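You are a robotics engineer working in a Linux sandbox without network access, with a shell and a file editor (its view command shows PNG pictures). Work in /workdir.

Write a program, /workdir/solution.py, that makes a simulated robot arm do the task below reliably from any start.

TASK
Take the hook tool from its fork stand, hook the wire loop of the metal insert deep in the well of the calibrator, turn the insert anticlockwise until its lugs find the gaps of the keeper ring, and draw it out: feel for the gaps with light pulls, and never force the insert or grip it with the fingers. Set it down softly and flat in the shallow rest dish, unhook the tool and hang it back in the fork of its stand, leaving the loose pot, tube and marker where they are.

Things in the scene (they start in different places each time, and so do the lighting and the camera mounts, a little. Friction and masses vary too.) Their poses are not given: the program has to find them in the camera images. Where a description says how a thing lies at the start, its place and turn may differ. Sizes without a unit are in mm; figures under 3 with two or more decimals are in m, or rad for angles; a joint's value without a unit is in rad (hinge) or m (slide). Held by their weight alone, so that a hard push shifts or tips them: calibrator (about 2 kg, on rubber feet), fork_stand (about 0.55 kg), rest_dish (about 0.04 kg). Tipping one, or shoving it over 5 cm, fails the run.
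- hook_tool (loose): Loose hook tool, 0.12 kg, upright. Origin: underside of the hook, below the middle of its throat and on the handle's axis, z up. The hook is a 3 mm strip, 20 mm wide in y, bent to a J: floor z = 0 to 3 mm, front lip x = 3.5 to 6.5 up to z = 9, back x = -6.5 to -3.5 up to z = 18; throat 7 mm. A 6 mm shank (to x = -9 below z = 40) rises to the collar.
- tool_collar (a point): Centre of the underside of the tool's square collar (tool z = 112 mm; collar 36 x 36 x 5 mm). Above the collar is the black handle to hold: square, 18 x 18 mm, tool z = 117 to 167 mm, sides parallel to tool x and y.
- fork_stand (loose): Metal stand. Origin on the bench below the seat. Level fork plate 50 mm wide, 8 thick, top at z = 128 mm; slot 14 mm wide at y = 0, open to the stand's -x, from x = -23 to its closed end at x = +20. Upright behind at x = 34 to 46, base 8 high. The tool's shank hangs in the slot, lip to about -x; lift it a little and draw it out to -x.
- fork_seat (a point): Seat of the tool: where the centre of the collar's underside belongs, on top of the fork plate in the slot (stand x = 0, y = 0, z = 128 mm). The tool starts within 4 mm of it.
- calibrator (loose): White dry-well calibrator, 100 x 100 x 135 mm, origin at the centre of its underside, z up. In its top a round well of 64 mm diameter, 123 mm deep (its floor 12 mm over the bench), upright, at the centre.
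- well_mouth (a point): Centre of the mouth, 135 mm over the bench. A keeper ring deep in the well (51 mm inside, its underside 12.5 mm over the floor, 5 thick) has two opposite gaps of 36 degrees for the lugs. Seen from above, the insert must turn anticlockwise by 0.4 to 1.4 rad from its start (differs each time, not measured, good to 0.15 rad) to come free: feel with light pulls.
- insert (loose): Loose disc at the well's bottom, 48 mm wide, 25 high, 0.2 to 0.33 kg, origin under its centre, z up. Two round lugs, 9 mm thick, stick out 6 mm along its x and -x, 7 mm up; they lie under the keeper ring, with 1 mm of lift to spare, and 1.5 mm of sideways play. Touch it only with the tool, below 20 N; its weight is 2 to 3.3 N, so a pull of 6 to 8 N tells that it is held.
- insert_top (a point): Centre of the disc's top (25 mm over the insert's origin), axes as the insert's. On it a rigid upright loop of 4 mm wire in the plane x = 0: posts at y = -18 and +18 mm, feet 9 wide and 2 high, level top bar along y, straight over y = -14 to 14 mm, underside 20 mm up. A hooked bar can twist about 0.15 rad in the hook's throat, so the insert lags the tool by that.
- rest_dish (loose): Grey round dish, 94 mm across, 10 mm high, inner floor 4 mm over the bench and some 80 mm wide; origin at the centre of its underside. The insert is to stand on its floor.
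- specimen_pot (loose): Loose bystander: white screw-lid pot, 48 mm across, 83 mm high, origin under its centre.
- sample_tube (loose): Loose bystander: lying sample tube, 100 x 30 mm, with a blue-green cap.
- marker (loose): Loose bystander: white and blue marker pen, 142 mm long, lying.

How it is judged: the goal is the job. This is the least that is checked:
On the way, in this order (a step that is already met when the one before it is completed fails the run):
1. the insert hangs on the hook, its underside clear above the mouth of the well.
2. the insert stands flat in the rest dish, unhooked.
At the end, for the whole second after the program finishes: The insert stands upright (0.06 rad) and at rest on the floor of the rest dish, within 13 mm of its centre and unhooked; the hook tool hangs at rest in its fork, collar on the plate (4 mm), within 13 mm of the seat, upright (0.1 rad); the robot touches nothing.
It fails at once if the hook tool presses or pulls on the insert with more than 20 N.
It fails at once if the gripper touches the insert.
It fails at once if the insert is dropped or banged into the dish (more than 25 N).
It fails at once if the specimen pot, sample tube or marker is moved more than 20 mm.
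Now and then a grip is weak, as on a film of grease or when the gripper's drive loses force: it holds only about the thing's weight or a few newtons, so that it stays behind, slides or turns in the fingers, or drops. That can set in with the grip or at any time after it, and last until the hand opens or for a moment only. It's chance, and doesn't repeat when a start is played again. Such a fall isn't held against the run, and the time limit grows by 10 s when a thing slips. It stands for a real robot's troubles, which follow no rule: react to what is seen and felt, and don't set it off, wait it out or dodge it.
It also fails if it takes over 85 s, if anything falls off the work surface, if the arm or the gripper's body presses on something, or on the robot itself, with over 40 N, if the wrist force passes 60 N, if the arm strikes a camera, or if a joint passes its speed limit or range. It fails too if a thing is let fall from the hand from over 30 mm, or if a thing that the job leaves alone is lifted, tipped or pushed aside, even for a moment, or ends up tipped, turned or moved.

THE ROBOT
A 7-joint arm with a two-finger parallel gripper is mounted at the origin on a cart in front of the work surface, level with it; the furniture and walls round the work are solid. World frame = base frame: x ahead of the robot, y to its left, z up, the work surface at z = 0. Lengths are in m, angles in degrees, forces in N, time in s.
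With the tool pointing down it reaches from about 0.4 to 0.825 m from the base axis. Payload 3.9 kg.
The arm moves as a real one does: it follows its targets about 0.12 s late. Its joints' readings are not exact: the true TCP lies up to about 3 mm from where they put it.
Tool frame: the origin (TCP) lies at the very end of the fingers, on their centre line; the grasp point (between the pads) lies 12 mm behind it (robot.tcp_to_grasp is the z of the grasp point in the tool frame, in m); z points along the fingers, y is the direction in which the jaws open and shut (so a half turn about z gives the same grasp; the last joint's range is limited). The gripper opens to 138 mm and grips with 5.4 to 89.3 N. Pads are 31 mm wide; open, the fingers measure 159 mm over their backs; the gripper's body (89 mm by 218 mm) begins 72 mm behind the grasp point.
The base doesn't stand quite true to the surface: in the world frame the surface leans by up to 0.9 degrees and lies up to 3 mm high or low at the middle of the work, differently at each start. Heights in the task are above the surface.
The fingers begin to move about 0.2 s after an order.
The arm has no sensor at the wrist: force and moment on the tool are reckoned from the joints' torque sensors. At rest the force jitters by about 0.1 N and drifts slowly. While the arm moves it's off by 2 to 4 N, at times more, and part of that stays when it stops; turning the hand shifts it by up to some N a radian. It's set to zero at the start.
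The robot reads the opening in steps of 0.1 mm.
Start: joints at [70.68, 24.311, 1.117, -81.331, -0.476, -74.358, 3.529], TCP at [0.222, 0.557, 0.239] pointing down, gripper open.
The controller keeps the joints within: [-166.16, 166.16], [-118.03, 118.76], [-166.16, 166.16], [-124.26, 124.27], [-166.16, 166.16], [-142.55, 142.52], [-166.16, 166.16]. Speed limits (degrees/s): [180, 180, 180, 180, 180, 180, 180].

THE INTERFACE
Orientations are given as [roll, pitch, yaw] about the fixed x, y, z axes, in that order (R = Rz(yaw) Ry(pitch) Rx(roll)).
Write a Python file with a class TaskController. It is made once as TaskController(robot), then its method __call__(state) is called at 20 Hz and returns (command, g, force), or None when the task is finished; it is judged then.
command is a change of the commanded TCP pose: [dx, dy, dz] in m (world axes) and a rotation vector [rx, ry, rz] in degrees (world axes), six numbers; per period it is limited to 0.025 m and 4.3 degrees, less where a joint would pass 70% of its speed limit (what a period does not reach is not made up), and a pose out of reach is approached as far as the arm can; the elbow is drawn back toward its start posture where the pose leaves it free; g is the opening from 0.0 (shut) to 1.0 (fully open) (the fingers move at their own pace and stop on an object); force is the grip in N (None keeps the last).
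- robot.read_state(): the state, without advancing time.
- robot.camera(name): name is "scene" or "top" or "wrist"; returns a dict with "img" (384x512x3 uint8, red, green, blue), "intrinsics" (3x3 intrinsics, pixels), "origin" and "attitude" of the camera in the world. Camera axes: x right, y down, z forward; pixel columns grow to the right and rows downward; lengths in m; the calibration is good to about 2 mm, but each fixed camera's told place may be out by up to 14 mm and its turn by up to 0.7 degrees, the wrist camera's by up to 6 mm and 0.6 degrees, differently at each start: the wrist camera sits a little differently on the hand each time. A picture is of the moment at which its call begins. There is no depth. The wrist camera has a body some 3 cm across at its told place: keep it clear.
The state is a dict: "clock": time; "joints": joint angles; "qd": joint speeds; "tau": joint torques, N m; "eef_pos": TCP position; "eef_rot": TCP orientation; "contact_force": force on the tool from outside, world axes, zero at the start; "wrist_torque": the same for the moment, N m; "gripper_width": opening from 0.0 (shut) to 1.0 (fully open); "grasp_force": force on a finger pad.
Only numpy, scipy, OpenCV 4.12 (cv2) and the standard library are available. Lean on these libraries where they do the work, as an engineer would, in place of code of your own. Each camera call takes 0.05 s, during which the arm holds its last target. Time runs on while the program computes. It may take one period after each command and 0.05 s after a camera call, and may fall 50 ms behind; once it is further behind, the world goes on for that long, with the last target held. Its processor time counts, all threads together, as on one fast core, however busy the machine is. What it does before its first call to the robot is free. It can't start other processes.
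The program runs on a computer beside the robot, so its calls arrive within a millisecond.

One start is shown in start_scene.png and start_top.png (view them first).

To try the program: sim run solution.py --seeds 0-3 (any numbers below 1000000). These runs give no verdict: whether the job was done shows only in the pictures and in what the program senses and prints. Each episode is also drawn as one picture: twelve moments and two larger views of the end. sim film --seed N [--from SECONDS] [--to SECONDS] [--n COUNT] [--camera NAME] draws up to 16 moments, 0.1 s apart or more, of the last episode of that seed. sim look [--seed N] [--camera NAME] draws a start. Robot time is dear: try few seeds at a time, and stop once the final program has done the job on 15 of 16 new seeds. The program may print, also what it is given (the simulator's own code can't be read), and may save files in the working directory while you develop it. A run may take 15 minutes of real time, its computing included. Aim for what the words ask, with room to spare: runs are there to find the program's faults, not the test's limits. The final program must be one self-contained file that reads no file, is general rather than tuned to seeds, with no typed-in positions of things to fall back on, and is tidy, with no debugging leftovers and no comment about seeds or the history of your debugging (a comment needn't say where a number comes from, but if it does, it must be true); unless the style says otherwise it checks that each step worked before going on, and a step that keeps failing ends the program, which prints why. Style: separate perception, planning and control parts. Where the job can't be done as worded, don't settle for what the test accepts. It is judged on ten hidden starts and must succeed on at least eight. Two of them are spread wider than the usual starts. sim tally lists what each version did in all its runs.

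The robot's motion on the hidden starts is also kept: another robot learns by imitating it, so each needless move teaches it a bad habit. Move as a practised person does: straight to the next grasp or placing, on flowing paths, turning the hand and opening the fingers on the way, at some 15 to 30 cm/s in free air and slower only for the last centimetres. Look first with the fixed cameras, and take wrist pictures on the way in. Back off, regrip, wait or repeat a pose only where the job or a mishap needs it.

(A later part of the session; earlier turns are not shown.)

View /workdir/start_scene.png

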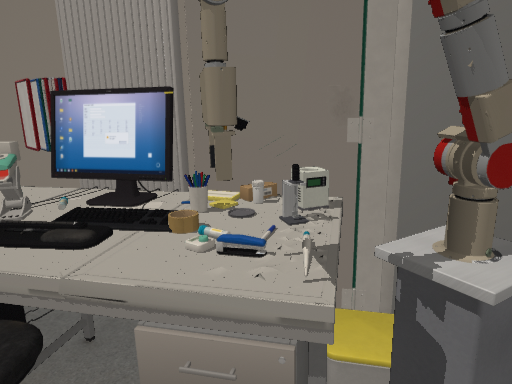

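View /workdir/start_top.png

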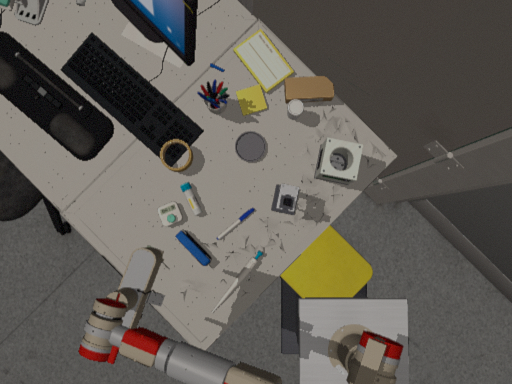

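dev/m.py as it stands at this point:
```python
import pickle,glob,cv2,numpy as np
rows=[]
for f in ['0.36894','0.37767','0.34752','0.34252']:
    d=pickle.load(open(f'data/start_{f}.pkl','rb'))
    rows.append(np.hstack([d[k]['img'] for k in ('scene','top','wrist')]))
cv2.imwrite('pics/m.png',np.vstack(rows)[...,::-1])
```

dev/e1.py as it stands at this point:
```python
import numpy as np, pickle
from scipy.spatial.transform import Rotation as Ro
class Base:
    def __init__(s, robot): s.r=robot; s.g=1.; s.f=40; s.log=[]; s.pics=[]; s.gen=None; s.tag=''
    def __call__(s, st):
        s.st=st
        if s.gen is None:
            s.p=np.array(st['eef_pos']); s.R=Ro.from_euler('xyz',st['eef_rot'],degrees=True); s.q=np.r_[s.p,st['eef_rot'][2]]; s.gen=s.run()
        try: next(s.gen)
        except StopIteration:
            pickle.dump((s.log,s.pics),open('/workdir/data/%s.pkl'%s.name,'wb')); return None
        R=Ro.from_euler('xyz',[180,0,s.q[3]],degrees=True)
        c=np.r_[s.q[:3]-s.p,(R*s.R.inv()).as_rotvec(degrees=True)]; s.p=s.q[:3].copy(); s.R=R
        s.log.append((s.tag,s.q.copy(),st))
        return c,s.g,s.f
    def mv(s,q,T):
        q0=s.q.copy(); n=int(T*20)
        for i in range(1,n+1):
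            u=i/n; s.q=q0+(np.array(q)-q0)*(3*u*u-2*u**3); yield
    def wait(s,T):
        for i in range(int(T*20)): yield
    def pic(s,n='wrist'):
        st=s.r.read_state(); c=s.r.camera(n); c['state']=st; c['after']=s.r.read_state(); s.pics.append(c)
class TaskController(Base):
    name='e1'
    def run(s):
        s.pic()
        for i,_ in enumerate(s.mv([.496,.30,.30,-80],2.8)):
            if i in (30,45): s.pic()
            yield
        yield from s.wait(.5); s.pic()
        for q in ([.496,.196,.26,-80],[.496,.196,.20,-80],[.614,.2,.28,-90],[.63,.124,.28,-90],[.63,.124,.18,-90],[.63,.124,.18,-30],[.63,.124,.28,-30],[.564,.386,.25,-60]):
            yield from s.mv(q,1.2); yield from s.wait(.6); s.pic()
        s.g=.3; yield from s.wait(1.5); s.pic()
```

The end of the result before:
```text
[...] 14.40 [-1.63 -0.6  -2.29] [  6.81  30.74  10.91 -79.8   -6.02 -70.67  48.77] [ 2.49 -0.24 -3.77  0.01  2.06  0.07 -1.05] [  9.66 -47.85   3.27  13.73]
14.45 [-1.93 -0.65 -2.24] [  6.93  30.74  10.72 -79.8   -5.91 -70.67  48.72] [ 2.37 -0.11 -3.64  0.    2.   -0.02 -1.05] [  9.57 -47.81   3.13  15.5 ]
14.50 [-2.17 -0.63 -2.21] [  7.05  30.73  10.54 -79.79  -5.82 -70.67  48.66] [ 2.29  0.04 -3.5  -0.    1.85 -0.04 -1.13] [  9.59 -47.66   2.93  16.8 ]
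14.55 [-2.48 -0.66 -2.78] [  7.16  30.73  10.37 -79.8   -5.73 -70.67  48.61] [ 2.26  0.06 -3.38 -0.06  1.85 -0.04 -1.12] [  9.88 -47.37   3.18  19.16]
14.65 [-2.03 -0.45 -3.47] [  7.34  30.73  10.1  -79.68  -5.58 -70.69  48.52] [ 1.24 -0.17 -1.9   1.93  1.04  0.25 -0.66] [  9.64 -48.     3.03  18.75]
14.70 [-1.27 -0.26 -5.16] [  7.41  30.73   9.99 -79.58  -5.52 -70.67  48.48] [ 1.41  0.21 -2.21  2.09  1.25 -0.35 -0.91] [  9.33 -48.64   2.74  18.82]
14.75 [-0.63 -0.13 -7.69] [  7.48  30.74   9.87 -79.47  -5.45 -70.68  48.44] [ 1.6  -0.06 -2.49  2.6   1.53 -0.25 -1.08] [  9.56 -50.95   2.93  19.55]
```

```bash
cd /workdir; sed -i 's/(3\*u\*u-2\*u\*\*3)/(10*u**3-15*u**4+6*u**5)/' dev/base.txt; cat dev/base.txt - > dev/e2.py <<'E'
class TaskController(Base):
    name='e2'
    def run(s):
        yield from s.wait(.5)
        yield from s.mv([.56,.36,.30,-90],3); yield from s.wait(2)
        for d,T,w in (([0,0,-.12,0],1.2,1),([-.012,0,0,0],.7,.8),([0,0,.01,0],.7,.8),([0,0,0,80],2.5,1.5),([0,0,.006,0],1.2,.6),([0,0,-.006,0],1.2,.6),([0,0,.12,0],1.2,.3),([.05,-.2,0,-80],1.5,2.5)):
            yield from s.mv(s.q+d,T); yield from s.wait(w)
E
cat > dev/plot.py <<'E'
import cv2,numpy as np
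def plot(t,panels,fn='pics/m.png',W=1800,H=230,marks=()):
    out=[];t=np.array(t);X=lambda a:(60+(a-t[0])/(t[-1]-t[0])*(W-70))
    for name,Y,*lim in panels:
        Y=np.array(Y,float).reshape(len(t),-1);im=np.full((H,W,3),255,'uint8');lo,hi=lim if lim else (np.nanmin(Y),np.nanmax(Y)+1e-9)
        f=lambda y:H-8-(np.clip(y,lo,hi)-lo)/(hi-lo)*(H-16)
        st=10**np.floor(np.log10((hi-lo)/3));st*=5 if (hi-lo)/st>20 else 2 if (hi-lo)/st>9 else 1
        for y in np.arange(np.ceil(lo/st)*st,hi,st): cv2.line(im,(60,int(f(y))),(W,int(f(y))),(220,)*3);cv2.putText(im,'%.4g'%round(y,6),(2,int(f(y))+4),0,.4,(0,0,0))
        for x in np.arange(np.ceil(t[0]),t[-1]): cv2.line(im,(int(X(x)),0),(int(X(x)),H),(220,)*3);cv2.putText(im,'%d'%x,(int(X(x)),H-2),0,.4,(0,0,0))
        for k,c in zip(range(Y.shape[1]),[(0,0,255),(0,160,0),(255,0,0),(0,0,0),(200,0,200),(0,170,220),(170,170,0)]): cv2.polylines(im,[(np.c_[X(t),f(Y[:,k])]*16).astype('int32')],False,c,1,cv2.LINE_AA,4)
        if not out:
          for i,(x,m) in enumerate(marks): cv2.putText(im,'|'+m,(int(X(x)),30+14*(i%4)),0,.45,(0,0,0))
        cv2.putText(im,name,(70,14),0,.5,(0,0,0));im[-1]=0;out.append(im)
    cv2.imwrite(fn,np.vstack(out))
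E
sim run dev/e2.py --seeds 0; cat > dev/p2.py <<'E'
import pickle,numpy as np,sys
from plot import plot
L,P=pickle.load(open('data/%s.pkl'%sys.argv[1],'rb'))
g=lambda k:np.array([s[k] for _,_,s in L]);t=g('clock');q=np.array([l[1] for l in L])
qd=np.array([np.interp(t-.15,t,q[:,i]) for i in range(4)]).T
r=g('eef_rot')
plot(t,[('cmd',np.c_[q[:,:3],q[:,3]/200+.5]),('err',(g('eef_pos')-qd[:,:3])*1e3-[6.4,-4,.5],-8,8),('rot',np.c_[r[:,0]%360-180,r[:,1],r[:,2]-qd[:,3]],-2,2),('F',g('contact_force')),('qd',g('qd'),-6,6),('tau',g('tau')[:,:4])])
E
python3 dev/p2.py e2
```

View /workdir/pics/m.png

```text
seed 0: ran (25.1 s)
  peaks (forces smoothed over 0.04 s; joint_speed as a share of its limit): {'wrist_N': 2.11, 'joint_speed': 0.35}
seed 0 drawn, picture: /workdir/pics/film_6_0.png
1 run
```

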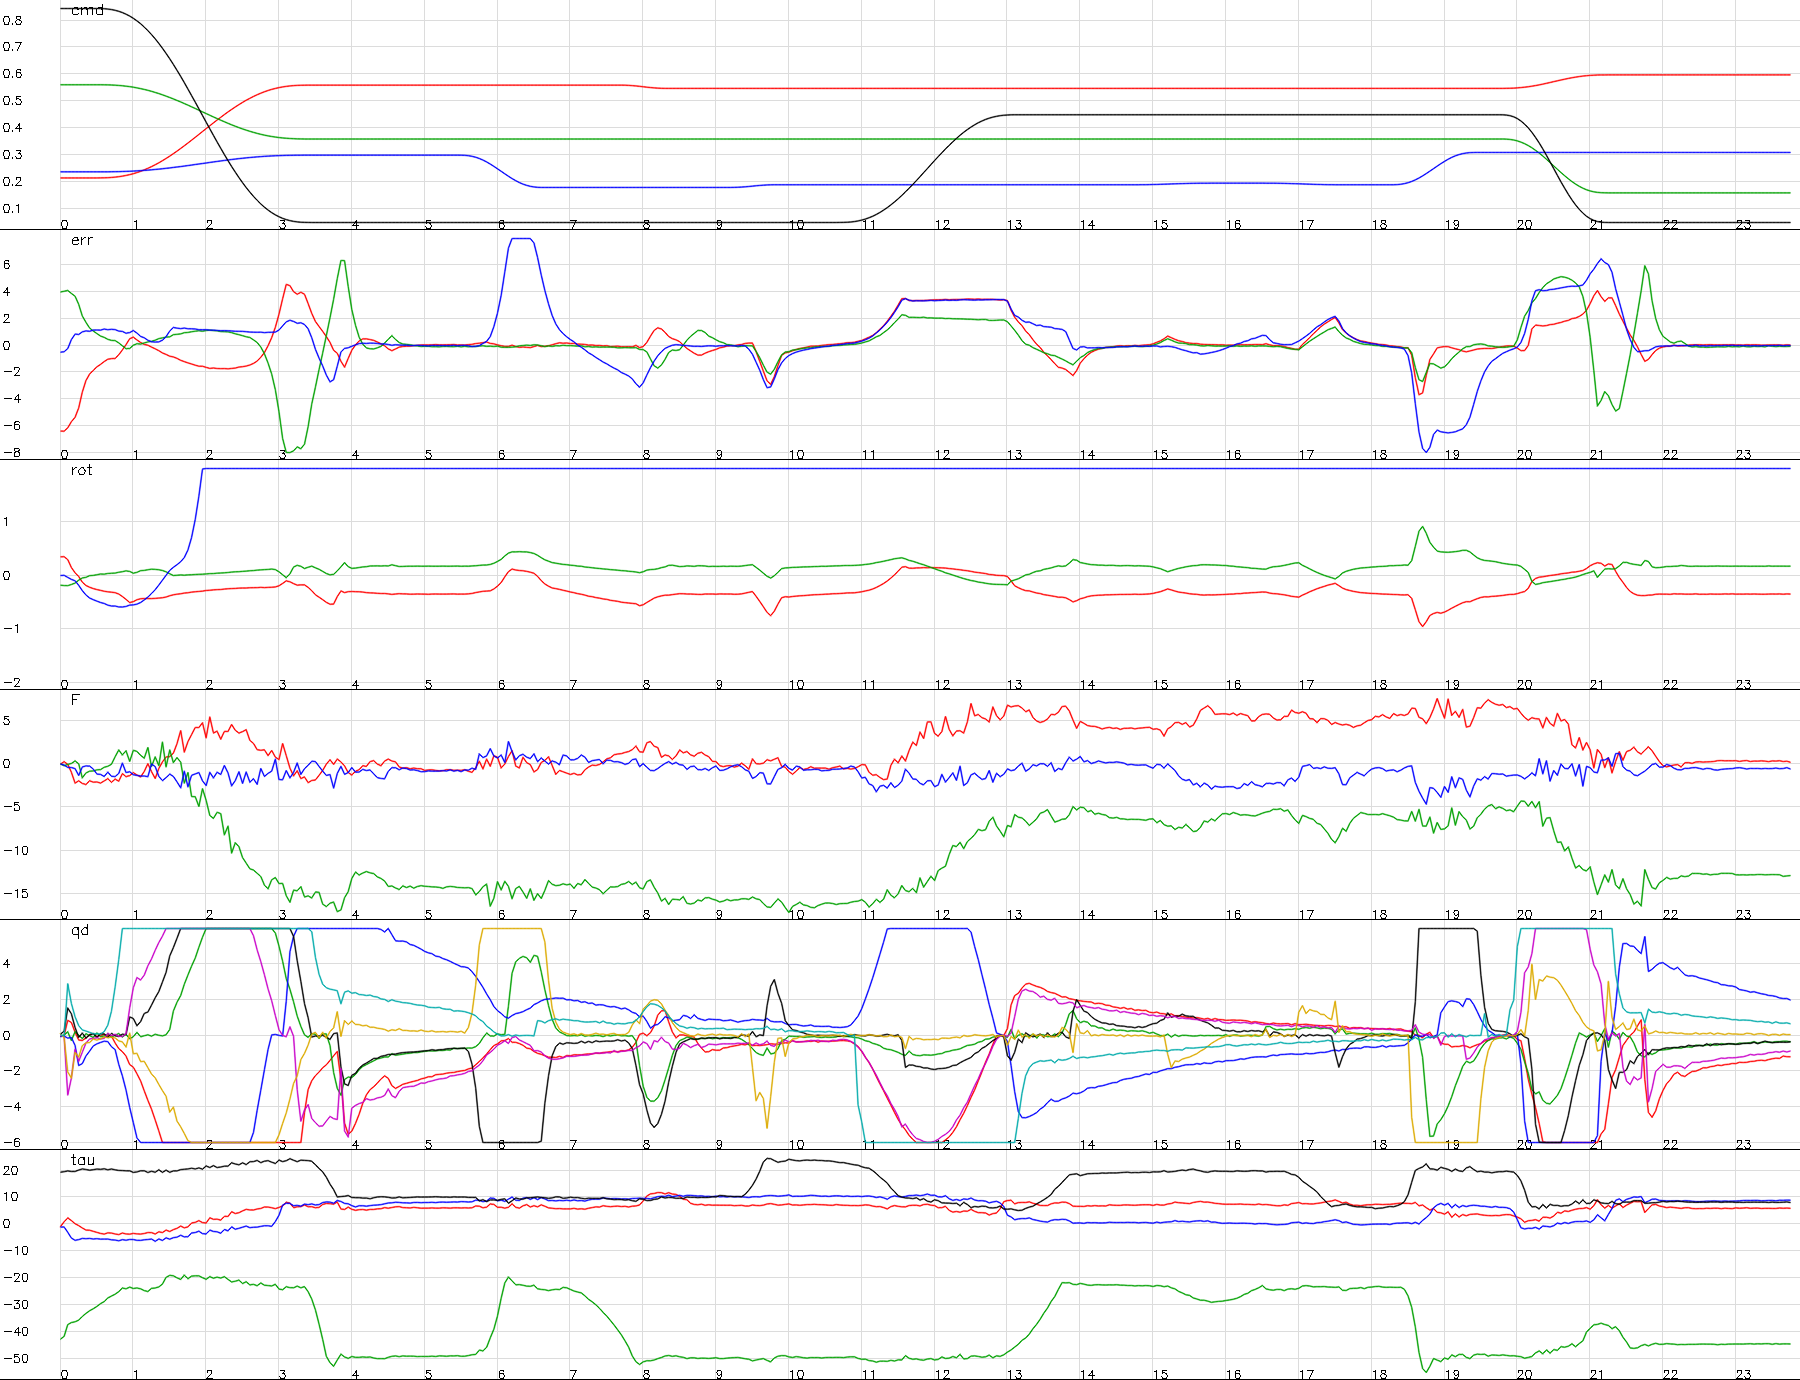

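```bash
cd /workdir; cat > dev/id.py <<'E'
import pickle,numpy as np,sys,itertools
from plot import plot
from scipy.spatial.transform import Rotation as Ro
from scipy.optimize import least_squares
np.set_printoptions(precision=4,suppress=True,linewidth=200)
def rot(ax,a):
    c,s=np.cos(a),np.sin(a)
    return np.array([[c,-s,0],[s,c,0],[0,0,1]]) if ax==2 else np.array([[c,0,s],[0,1,0],[-s,0,c]])
def chain(q,sg):
    R=np.eye(3);Rs=[]
    for i in range(7): R=R@rot(2 if i%2==0 else 1,sg[i]*q[i]);Rs.append(R)
    return Rs
if __name__=='__main__':
  L=pickle.load(open('data/e2.pkl','rb'))[0][::5]+pickle.load(open('data/e1.pkl','rb'))[0][::5]
  g=lambda k:np.array([s[k] for _,_,s in L]);Q=np.radians(g('joints'));P=g('eef_pos');RR=Ro.from_euler('xyz',g('eef_rot'),degrees=True)
  res=[]
  for sg in itertools.product([1],*[[1,-1]]*6):
    D=Ro.from_matrix([chain(q,sg)[-1] for q in Q]).inv()*RR
    res.append(((D*D.mean().inv()).magnitude().mean(),sg,D.mean().as_euler('xyz',degrees=True)))
  res.sort(key=lambda r:r[0]);print(res[:3]);sg=res[0][1]
  A=np.vstack([np.c_[np.eye(3),np.hstack([R[:,[0,2]] for R in chain(q,sg)[1::2]]),chain(q,sg)[2][:,0],chain(q,sg)[6][:,:2]] for q in Q]);x=np.linalg.lstsq(A,P.ravel(),rcond=None)[0];print(x,(A@x-P.ravel()).std())
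E
python3 dev/id.py
```

```text
[(np.float64(4.752548338352039e-16), (1, 1, 1, -1, 1, -1, 1), array([  0.,   0., 180.])), (np.float64(0.006452495883959858), (1, -1, 1, 1, 1, 1, 1), array([  -0.5783,   -0.2936, -179.9985])), (np.float64(0.11662329784891402), (1, -1, 1, 1, -1, 1, 1), array([  1.4332,   0.9191, 179.7882]))]
[ 0.0158 -0.016   0.2451 -0.0547  0.5778 -0.0291  0.416   0.0442  0.4531  0.0406 -0.013  -0.0045] 0.003988433376561855
```

```bash
cd /workdir; cat > dev/id2.py <<'E'
from id import *
sg=(1,1,1,-1,1,-1,1)
L=pickle.load(open('data/e2.pkl','rb'))[0][::3]+pickle.load(open('data/e1.pkl','rb'))[0][::3]
g=lambda k:np.array([s[k] for _,_,s in L]);Q=np.radians(g('joints'));P=g('eef_pos')
A=np.vstack([np.hstack(chain(q,sg)) for q in Q]);x=np.linalg.lstsq(A,P.ravel(),rcond=1e-8)[0];print(x.reshape(7,3),(A@x-P.ravel()).std())
O=x.reshape(7,3)
def fk(q):
    Rs=chain(q,sg);seg=np.array([R@o for R,o in zip(Rs,O)]);rem=np.cumsum(seg[::-1],0)[::-1]
    ax=np.array([sg[i]*Rs[i][:,2 if i%2==0 else 1] for i in range(7)])
    return rem[0],Rs[-1]@np.diag([-1,-1,1]),np.vstack([np.cross(ax,rem).T,ax.T])
q0=np.radians([70.68, 24.311, 1.117, -81.331, -0.476, -74.358, 3.529]);p,R,J=fk(q0);print(p,Ro.from_matrix(R).as_euler('xyz',degrees=True))
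if __name__=='__main__':
  L=pickle.load(open('data/e2.pkl','rb'))[0];t=g('clock');c=np.array([l[1] for l in L])
  print(fk(np.radians(L[100][2]['joints']))[2])
  np.set_printoptions(precision=2)
  for i in list(range(0,12))+list(range(54,86)):
    s=L[i][2];print('%.2f'%t[i],(s['eef_pos']-c[max(i-3,0),:3])*1e3-[6.4,-4,.5],s['joints'],s['qd'],s['tau'])
E
python3 dev/id2.py
```

```text
[[ 0.      0.0328  0.2339]
 [-0.      0.0328  0.2509]
 [ 0.     -0.0285  0.251 ]
 [-0.     -0.0285  0.2031]
 [ 0.     -0.0207  0.2031]
 [ 0.     -0.0207  0.1714]
 [ 0.      0.      0.1714]] 3.321266360992682e-16
[0.2219 0.5575 0.2385] [-179.9983   -0.0045   68.2973]
[[-0.3559  0.0521 -0.233   0.2893 -0.1844  0.2899  0.    ]
 [ 0.5664  0.0414  0.4811  0.2166  0.2891  0.1831 -0.    ]
 [ 0.     -0.6649 -0.076   0.4034 -0.0395 -0.0014 -0.    ]
 [ 0.     -0.6225  0.4259  0.5351  0.8448  0.534  -0.0064]
 [ 0.      0.7826  0.3388 -0.842   0.5338 -0.8455  0.0023]
 [ 1.      0.      0.839   0.0683 -0.0377 -0.0054 -1.    ]]
0.00 [-6.4  4.  -0.5] [ 70.94  24.31   1.5  -81.35  -0.29 -74.15   3.44] [-0.05 -0.05 -0.06  0.07  0.    0.09  0.04] [ -0.85 -42.7   -1.01  19.39  -1.03  -0.09   0.08]
0.05 [-6.4   4.06 -0.47] [ 70.94  24.31   1.5  -81.34  -0.29 -74.15   3.43] [ 0.01  0.02 -0.04  0.24 -0.05 -0.13 -0.02] [  0.96 -41.67  -1.    19.56  -1.1   -0.24   0.19]
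0.10 [-6.16  4.11 -0.24] [ 70.95  24.32   1.5  -81.3   -0.34 -74.18   3.5 ] [ 0.85  0.2  -0.14  1.54 -3.34 -2.04  2.9 ] [  2.38 -37.28  -2.96  19.84  -1.65  -0.8    0.12]
0.15 [-5.7   3.89  0.44] [ 70.98  24.31   1.5  -81.23  -0.5  -74.29   3.61] [ 0.73 -0.28 -0.11  1.22 -2.39 -2.39  1.8 ] [  1.4  -36.53  -5.12  19.64  -1.95  -0.63   0.16]
0.20 [-5.37  3.68  0.85] [ 71.02  24.31   1.48 -81.19  -0.59 -74.37   3.68] [ 0.18  0.21 -0.56  0.45 -0.77 -0.95  1.05] [  0.23 -36.24  -5.93  19.65  -2.31  -0.47   0.12]
0.25 [-4.67  3.08  0.83] [ 71.01  24.32   1.43 -81.18  -0.64 -74.42   3.72] [-0.25  0.03 -1.68 -0.11 -1.45 -1.21  0.56] [ -0.48 -35.64  -5.7   20.18  -2.17  -0.44   0.18]
0.30 [-3.49  2.21  1.01] [ 71.    24.31   1.34 -81.19  -0.7  -74.47   3.74] [-0.28 -0.18 -1.58  0.14 -0.94 -0.57  0.31] [ -1.38 -34.24  -5.24  20.6   -2.26  -0.03   0.32]
0.35 [-2.62  1.73  1.08] [ 70.98  24.31   1.27 -81.18  -0.74 -74.49   3.76] [-0.14  0.1  -1.15 -0.14 -0.43 -0.42  0.25] [ -2.11 -33.13  -5.34  20.37  -2.16  -0.06   0.16]
0.40 [-2.14  1.3   1.06] [ 70.98  24.31   1.22 -81.19  -0.75 -74.52   3.77] [ 0.05 -0.01 -0.88  0.03 -0.19 -0.39  0.17] [ -2.2  -32.15  -5.26  20.12  -2.14  -0.23   0.22]
0.45 [-1.86  1.08  1.15] [ 70.98  24.31   1.19 -81.18  -0.76 -74.53   3.77] [ 0.09 -0.11 -0.59  0.11 -0.17 -0.2   0.09] [ -2.61 -31.39  -5.47  20.3   -2.17  -0.23   0.27]
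0.50 [-1.6   0.89  1.16] [ 70.98  24.31   1.16 -81.18  -0.77 -74.54   3.78] [-0.05  0.13 -0.47 -0.11 -0.12 -0.26  0.09] [ -2.99 -30.53  -5.35  20.54  -2.2   -0.32   0.24]
0.55 [-1.41  0.7   1.15] [ 70.98  24.31   1.14 -81.19  -0.77 -74.55   3.79] [ 0.01 -0.07 -0.39  0.1  -0.19 -0.19  0.08] [ -3.39 -29.5   -5.5   20.46  -2.35  -0.21   0.28]
2.70 [-1.17  0.23  0.99] [ 50.71  32.11 -19.28 -64.35  10.25 -85.32  90.5 ] [-16.21   8.81  -4.2   17.13   4.8   -8.94  53.73] [  5.69 -22.8   -1.05  23.72   3.51   1.29  -0.44]
2.75 [-0.87 -0.12  0.99] [ 49.91  32.54 -19.46 -63.51  10.47 -85.75  93.14] [-15.9    8.37  -3.06  16.4    4.14  -8.51  51.16] [  5.89 -21.85  -0.78  22.95   3.73   1.18  -0.58]
2.80 [-0.53 -0.62  0.96] [ 49.12  32.94 -19.59 -62.72  10.66 -86.17  95.62] [-15.58   7.84  -1.91  15.58   3.4   -8.05  48.04] [  6.43 -22.63  -0.53  23.47   3.85   1.2   -0.5 ]
2.85 [-0.02 -1.32  0.98] [ 48.35  33.31 -19.66 -61.96  10.81 -86.55  97.95] [-15.19   7.14  -0.78  14.57   2.61  -7.51  44.8 ] [  6.42 -22.77  -0.54  23.67   3.89   1.37  -0.58]
2.90 [ 0.59 -2.14  0.99] [ 47.6   33.65 -19.67 -61.26  10.92 -86.91 100.11] [-14.76   6.5    0.03  13.47   1.95  -6.85  41.3 ] [  6.16 -22.91  -0.75  23.1    3.83   1.03  -0.49]
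2.95 [ 1.37 -3.32  1.  ] [ 46.89  33.96 -19.67 -60.62  11.01 -87.24 102.09] [-13.91   5.74   0.06  12.26   1.11  -6.22  37.83] [  5.83 -22.32   1.04  22.64   3.68   1.2   -0.53]
3.00 [ 2.34 -4.96  1.15] [ 46.21  34.23 -19.67 -60.04  11.04 -87.53 103.89] [-13.05   5.01   0.    11.05   0.33  -5.57  34.21] [  6.26 -24.07   3.41  23.84   3.78   1.27  -0.52]
3.05 [ 3.49 -6.95  1.47] [ 45.58  34.46 -19.67 -59.52  11.04 -87.8  105.51] [-12.25   4.16  -0.03   9.7    0.    -4.93  30.61] [  6.89 -24.31   7.17  23.33   3.91   0.86  -0.51]
3.10 [ 4.57 -8.92  1.77] [ 45.01  34.64 -19.63 -59.08  11.01 -88.02 106.96] [-10.43   3.19   1.93   8.24  -0.07  -4.34  27.09] [  8.18 -23.22   7.84  23.67   3.25   1.47  -0.57]
3.15 [ 4.48 -8.91  1.88] [ 44.55  34.78 -19.46 -58.7   11.03 -88.22 108.22] [-8.03  2.59  4.69  7.11  0.49 -3.56 23.33] [  7.89 -23.53   7.77  24.37   2.8    1.92  -0.59]
3.20 [ 4.01 -7.88  1.8 ] [ 44.17  34.9  -19.19 -58.38  11.05 -88.37 109.31] [-7.29  1.89  5.56  5.55 -0.05 -2.69 19.98] [  6.21 -23.58   6.92  23.81   1.9    1.82  -0.65]
3.25 [ 3.84 -7.59  1.66] [ 43.82  34.97 -18.9  -58.14  10.94 -88.49 110.23] [-6.9   1.1   6.09  4.2  -3.04 -2.27 16.64] [  6.5  -23.     7.05  23.31   2.15   1.87  -0.54]
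3.30 [ 3.97 -7.72  1.7 ] [ 43.48  35.01 -18.57 -57.96  10.75 -88.59 110.93] [-6.07  0.51  6.96  3.03 -4.8  -1.35 12.65] [  6.6  -23.58   6.77  23.85   1.73   1.89  -0.63]
3.35 [ 3.83 -7.38  1.57] [ 43.22  35.02 -18.19 -57.84  10.51 -88.65 111.49] [-4.32  0.03  8.19  1.79 -4.18 -1.01  9.86] [  7.18 -23.16   7.5   23.76   2.3    1.99  -0.59]
3.40 [ 3.13 -6.07  1.24] [ 43.04  35.02 -17.77 -57.77  10.31 -88.69 111.93] [-3.04 -0.1   8.92  1.   -3.88 -0.54  7.61] [  6.56 -25.05   7.32  23.69   2.21   2.21  -0.66]
3.45 [ 2.4  -4.38  0.58] [ 42.91  35.02 -17.31 -57.74  10.1  -88.7  112.26] [-2.54  0.1   8.89 -0.09 -4.65  0.08  5.82] [  6.56 -27.79   7.58  23.47   2.37   2.24  -0.54]
3.50 [ 1.79 -3.11 -0.29] [ 42.78  35.03 -16.87 -57.75   9.86 -88.7  112.51] [-2.25  0.07  8.79 -0.03 -4.89  0.17  4.38] [  6.15 -31.83   7.17  22.1    2.05   2.08  -0.56]
3.55 [ 1.42 -1.8  -0.95] [ 42.67  35.03 -16.44 -57.75   9.61 -88.69 112.71] [-2.06 -0.16  8.51 -0.03 -5.08 -0.13  3.43] [  6.32 -37.1    7.36  20.83   2.07   2.2   -0.61]
3.60 [ 1.05 -0.56 -1.53] [ 42.58  35.02 -16.01 -57.74   9.36 -88.7  112.86] [-1.81  0.09  8.41  0.   -5.07  0.18  2.88] [  7.4  -42.81   8.1   19.48   2.55   2.58  -0.57]
3.65 [ 0.67  0.72 -2.21] [ 42.49  35.03 -15.6  -57.75   9.11 -88.7  113.  ] [-1.65  0.09  8.19 -0.1  -4.8  -0.15  2.68] [  7.73 -49.03   8.32  17.51   2.78   2.77  -0.61]
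3.70 [ 0.23  2.07 -2.72] [ 42.42  35.02 -15.19 -57.75   8.88 -88.69 113.14] [-1.4  -0.57  8.12 -0.22 -4.54  0.22  2.6 ] [  7.67 -51.48   8.25  14.95   2.67   3.06  -0.62]
3.75 [-0.36  3.46 -2.56] [ 42.35  34.95 -14.8  -57.76   8.65 -88.69 113.26] [-1.14 -2.08  7.69  0.11 -4.66  0.43  2.56] [  7.51 -52.76   7.85  12.89   2.45   3.24  -0.64]
3.80 [-0.58  4.99 -1.55] [ 42.3   34.83 -14.42 -57.75   8.41 -88.63 113.39] [-0.89 -2.96  7.43  0.14 -4.71  1.33  2.51] [  8.31 -50.47   8.86  10.17   2.79   3.24  -0.69]
3.85 [-1.18  6.36 -0.48] [ 42.24  34.66 -14.03 -57.79   8.19 -88.57 113.51] [-2.49 -3.35  8.54 -1.77 -1.85 -0.05  1.78] [  5.69 -48.3    8.49  10.32   2.89   3.3   -0.69]
3.90 [-1.62  6.34 -0.22] [ 42.05  34.52 -13.64 -57.91   8.03 -88.54 113.63] [-4.91 -2.47  6.87 -2.71 -5.35  0.83  2.43] [  5.54 -49.31   7.79  10.43   2.36   3.19  -0.7 ]
3.95 [-0.97  4.41 -0.17] [ 41.78  34.4  -13.32 -58.05   7.75 -88.5  113.76] [-5.54 -2.34  6.25 -2.8  -5.69  0.62  2.5 ] [  6.36 -49.82   7.62  10.68   2.03   3.2   -0.59]
4.00 [-0.36  2.69 -0.06] [ 41.5   34.28 -12.99 -58.17   7.52 -88.47 113.88] [-5.37 -2.35  6.67 -2.23 -4.08  0.81  2.37] [  5.6  -49.16   6.94  10.01   1.66   3.05  -0.46]
4.05 [0.04 1.51 0.05] [ 41.25  34.16 -12.65 -58.28   7.32 -88.44 114.  ] [-4.93 -2.18  6.79 -2.13 -3.92  0.62  2.4 ] [  5.2  -49.45   6.45   9.89   1.45   2.88  -0.52]
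4.10 [0.34 0.62 0.14] [ 41.01  34.06 -12.31 -58.38   7.12 -88.4  114.11] [-4.42 -1.92  6.73 -1.84 -3.82  0.61  2.3 ] [  5.44 -49.46   6.91   9.89   1.57   2.87  -0.45]
4.15 [0.49 0.1  0.17] [ 40.81  33.97 -11.98 -58.47   6.94 -88.37 114.23] [-3.8  -1.74  6.62 -1.66 -3.76  0.55  2.28] [  5.5  -49.3    6.9    9.75   1.67   2.77  -0.53]
4.20 [ 0.49 -0.18  0.15] [ 40.63  33.89 -11.65 -58.55   6.75 -88.35 114.34] [-3.34 -1.63  6.53 -1.55 -3.55  0.57  2.24] [  5.28 -49.42   6.74   9.76   1.48   2.64  -0.44]
4.25 [ 0.44 -0.25  0.18] [ 40.47  33.81 -11.33 -58.62   6.57 -88.33 114.45] [-3.04 -1.52  6.32 -1.42 -3.62  0.47  2.26] [  5.53 -49.34   6.94   9.49   1.56   2.57  -0.45]
```

```bash
cd /workdir; cat > dev/id3.py <<'E'
from id2 import *
import id2
L=pickle.load(open('data/%s.pkl'%sys.argv[1],'rb'))[0];g=lambda k:np.array([s[k] for _,_,s in L]);t=g('clock');c=np.array([l[1] for l in L]);Q=g('joints')
def sim(k,it):
    q=q0.copy();out=[];dc=np.diff(c,axis=0,prepend=c[:1]);p,R,_=fk(q)
    for d in dc:
        p=p+d[:3];R=rot(2,np.radians(np.clip(d[3],-4.297,4.297)))@R
        for n in range(3):
            pp,RR,J=fk(q);Ji=np.linalg.pinv(J)
            q=q+Ji@np.r_[p-pp,Ro.from_matrix(R@RR.T).as_rotvec()]+(n<it)*k*(np.eye(7)-Ji@J)@(W*(q0-q))
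        out.append(np.degrees(q))
    out=np.array(out);return np.array([np.interp(t-.15,t,out[:,i]) for i in range(7)]).T
best=[]
for W in (np.ones(7),np.array([1,1,1,1,1,1,0]),np.array([0,0,1,0,0,0,0]),np.array([0,1,1,1,1,1,0])):
    r=least_squares(lambda x:(sim(x[0],1)-Q).ravel(),[.03],max_nfev=8);print(W,r.x,r.fun.std());best.append((r.fun.std(),W,r.x[0]))
_,W,k=min(best,key=lambda b:b[0]);U=sim(k,1);E=U-Q;V=np.gradient(U,t,axis=0)
plot(t,[('e1 e3 e5 e7',E[:,::2],-1.2,1.2),('e2 e4 e6',E[:,1::2],-1,1),('v246',V[:,1::2],-3,3),('max v',np.abs(V).max(1),0,30),('tau2,4,6',g('tau')[:,1::2]*[1,1,3]),('v135',V[:,:5:2],-5,5)])
E
python3 dev/id3.py e2 | tail -4
```

View /workdir/pics/m.png

```text
[1. 1. 1. 1. 1. 1. 1.] [0.0035] 12.020989377865297
[1 1 1 1 1 1 0] [0.0226] 5.282198375681949
[0 0 1 0 0 0 0] [0.0394] 0.8593337006648377
[0 1 1 1 1 1 0] [0.0245] 0.3359262104914212
```

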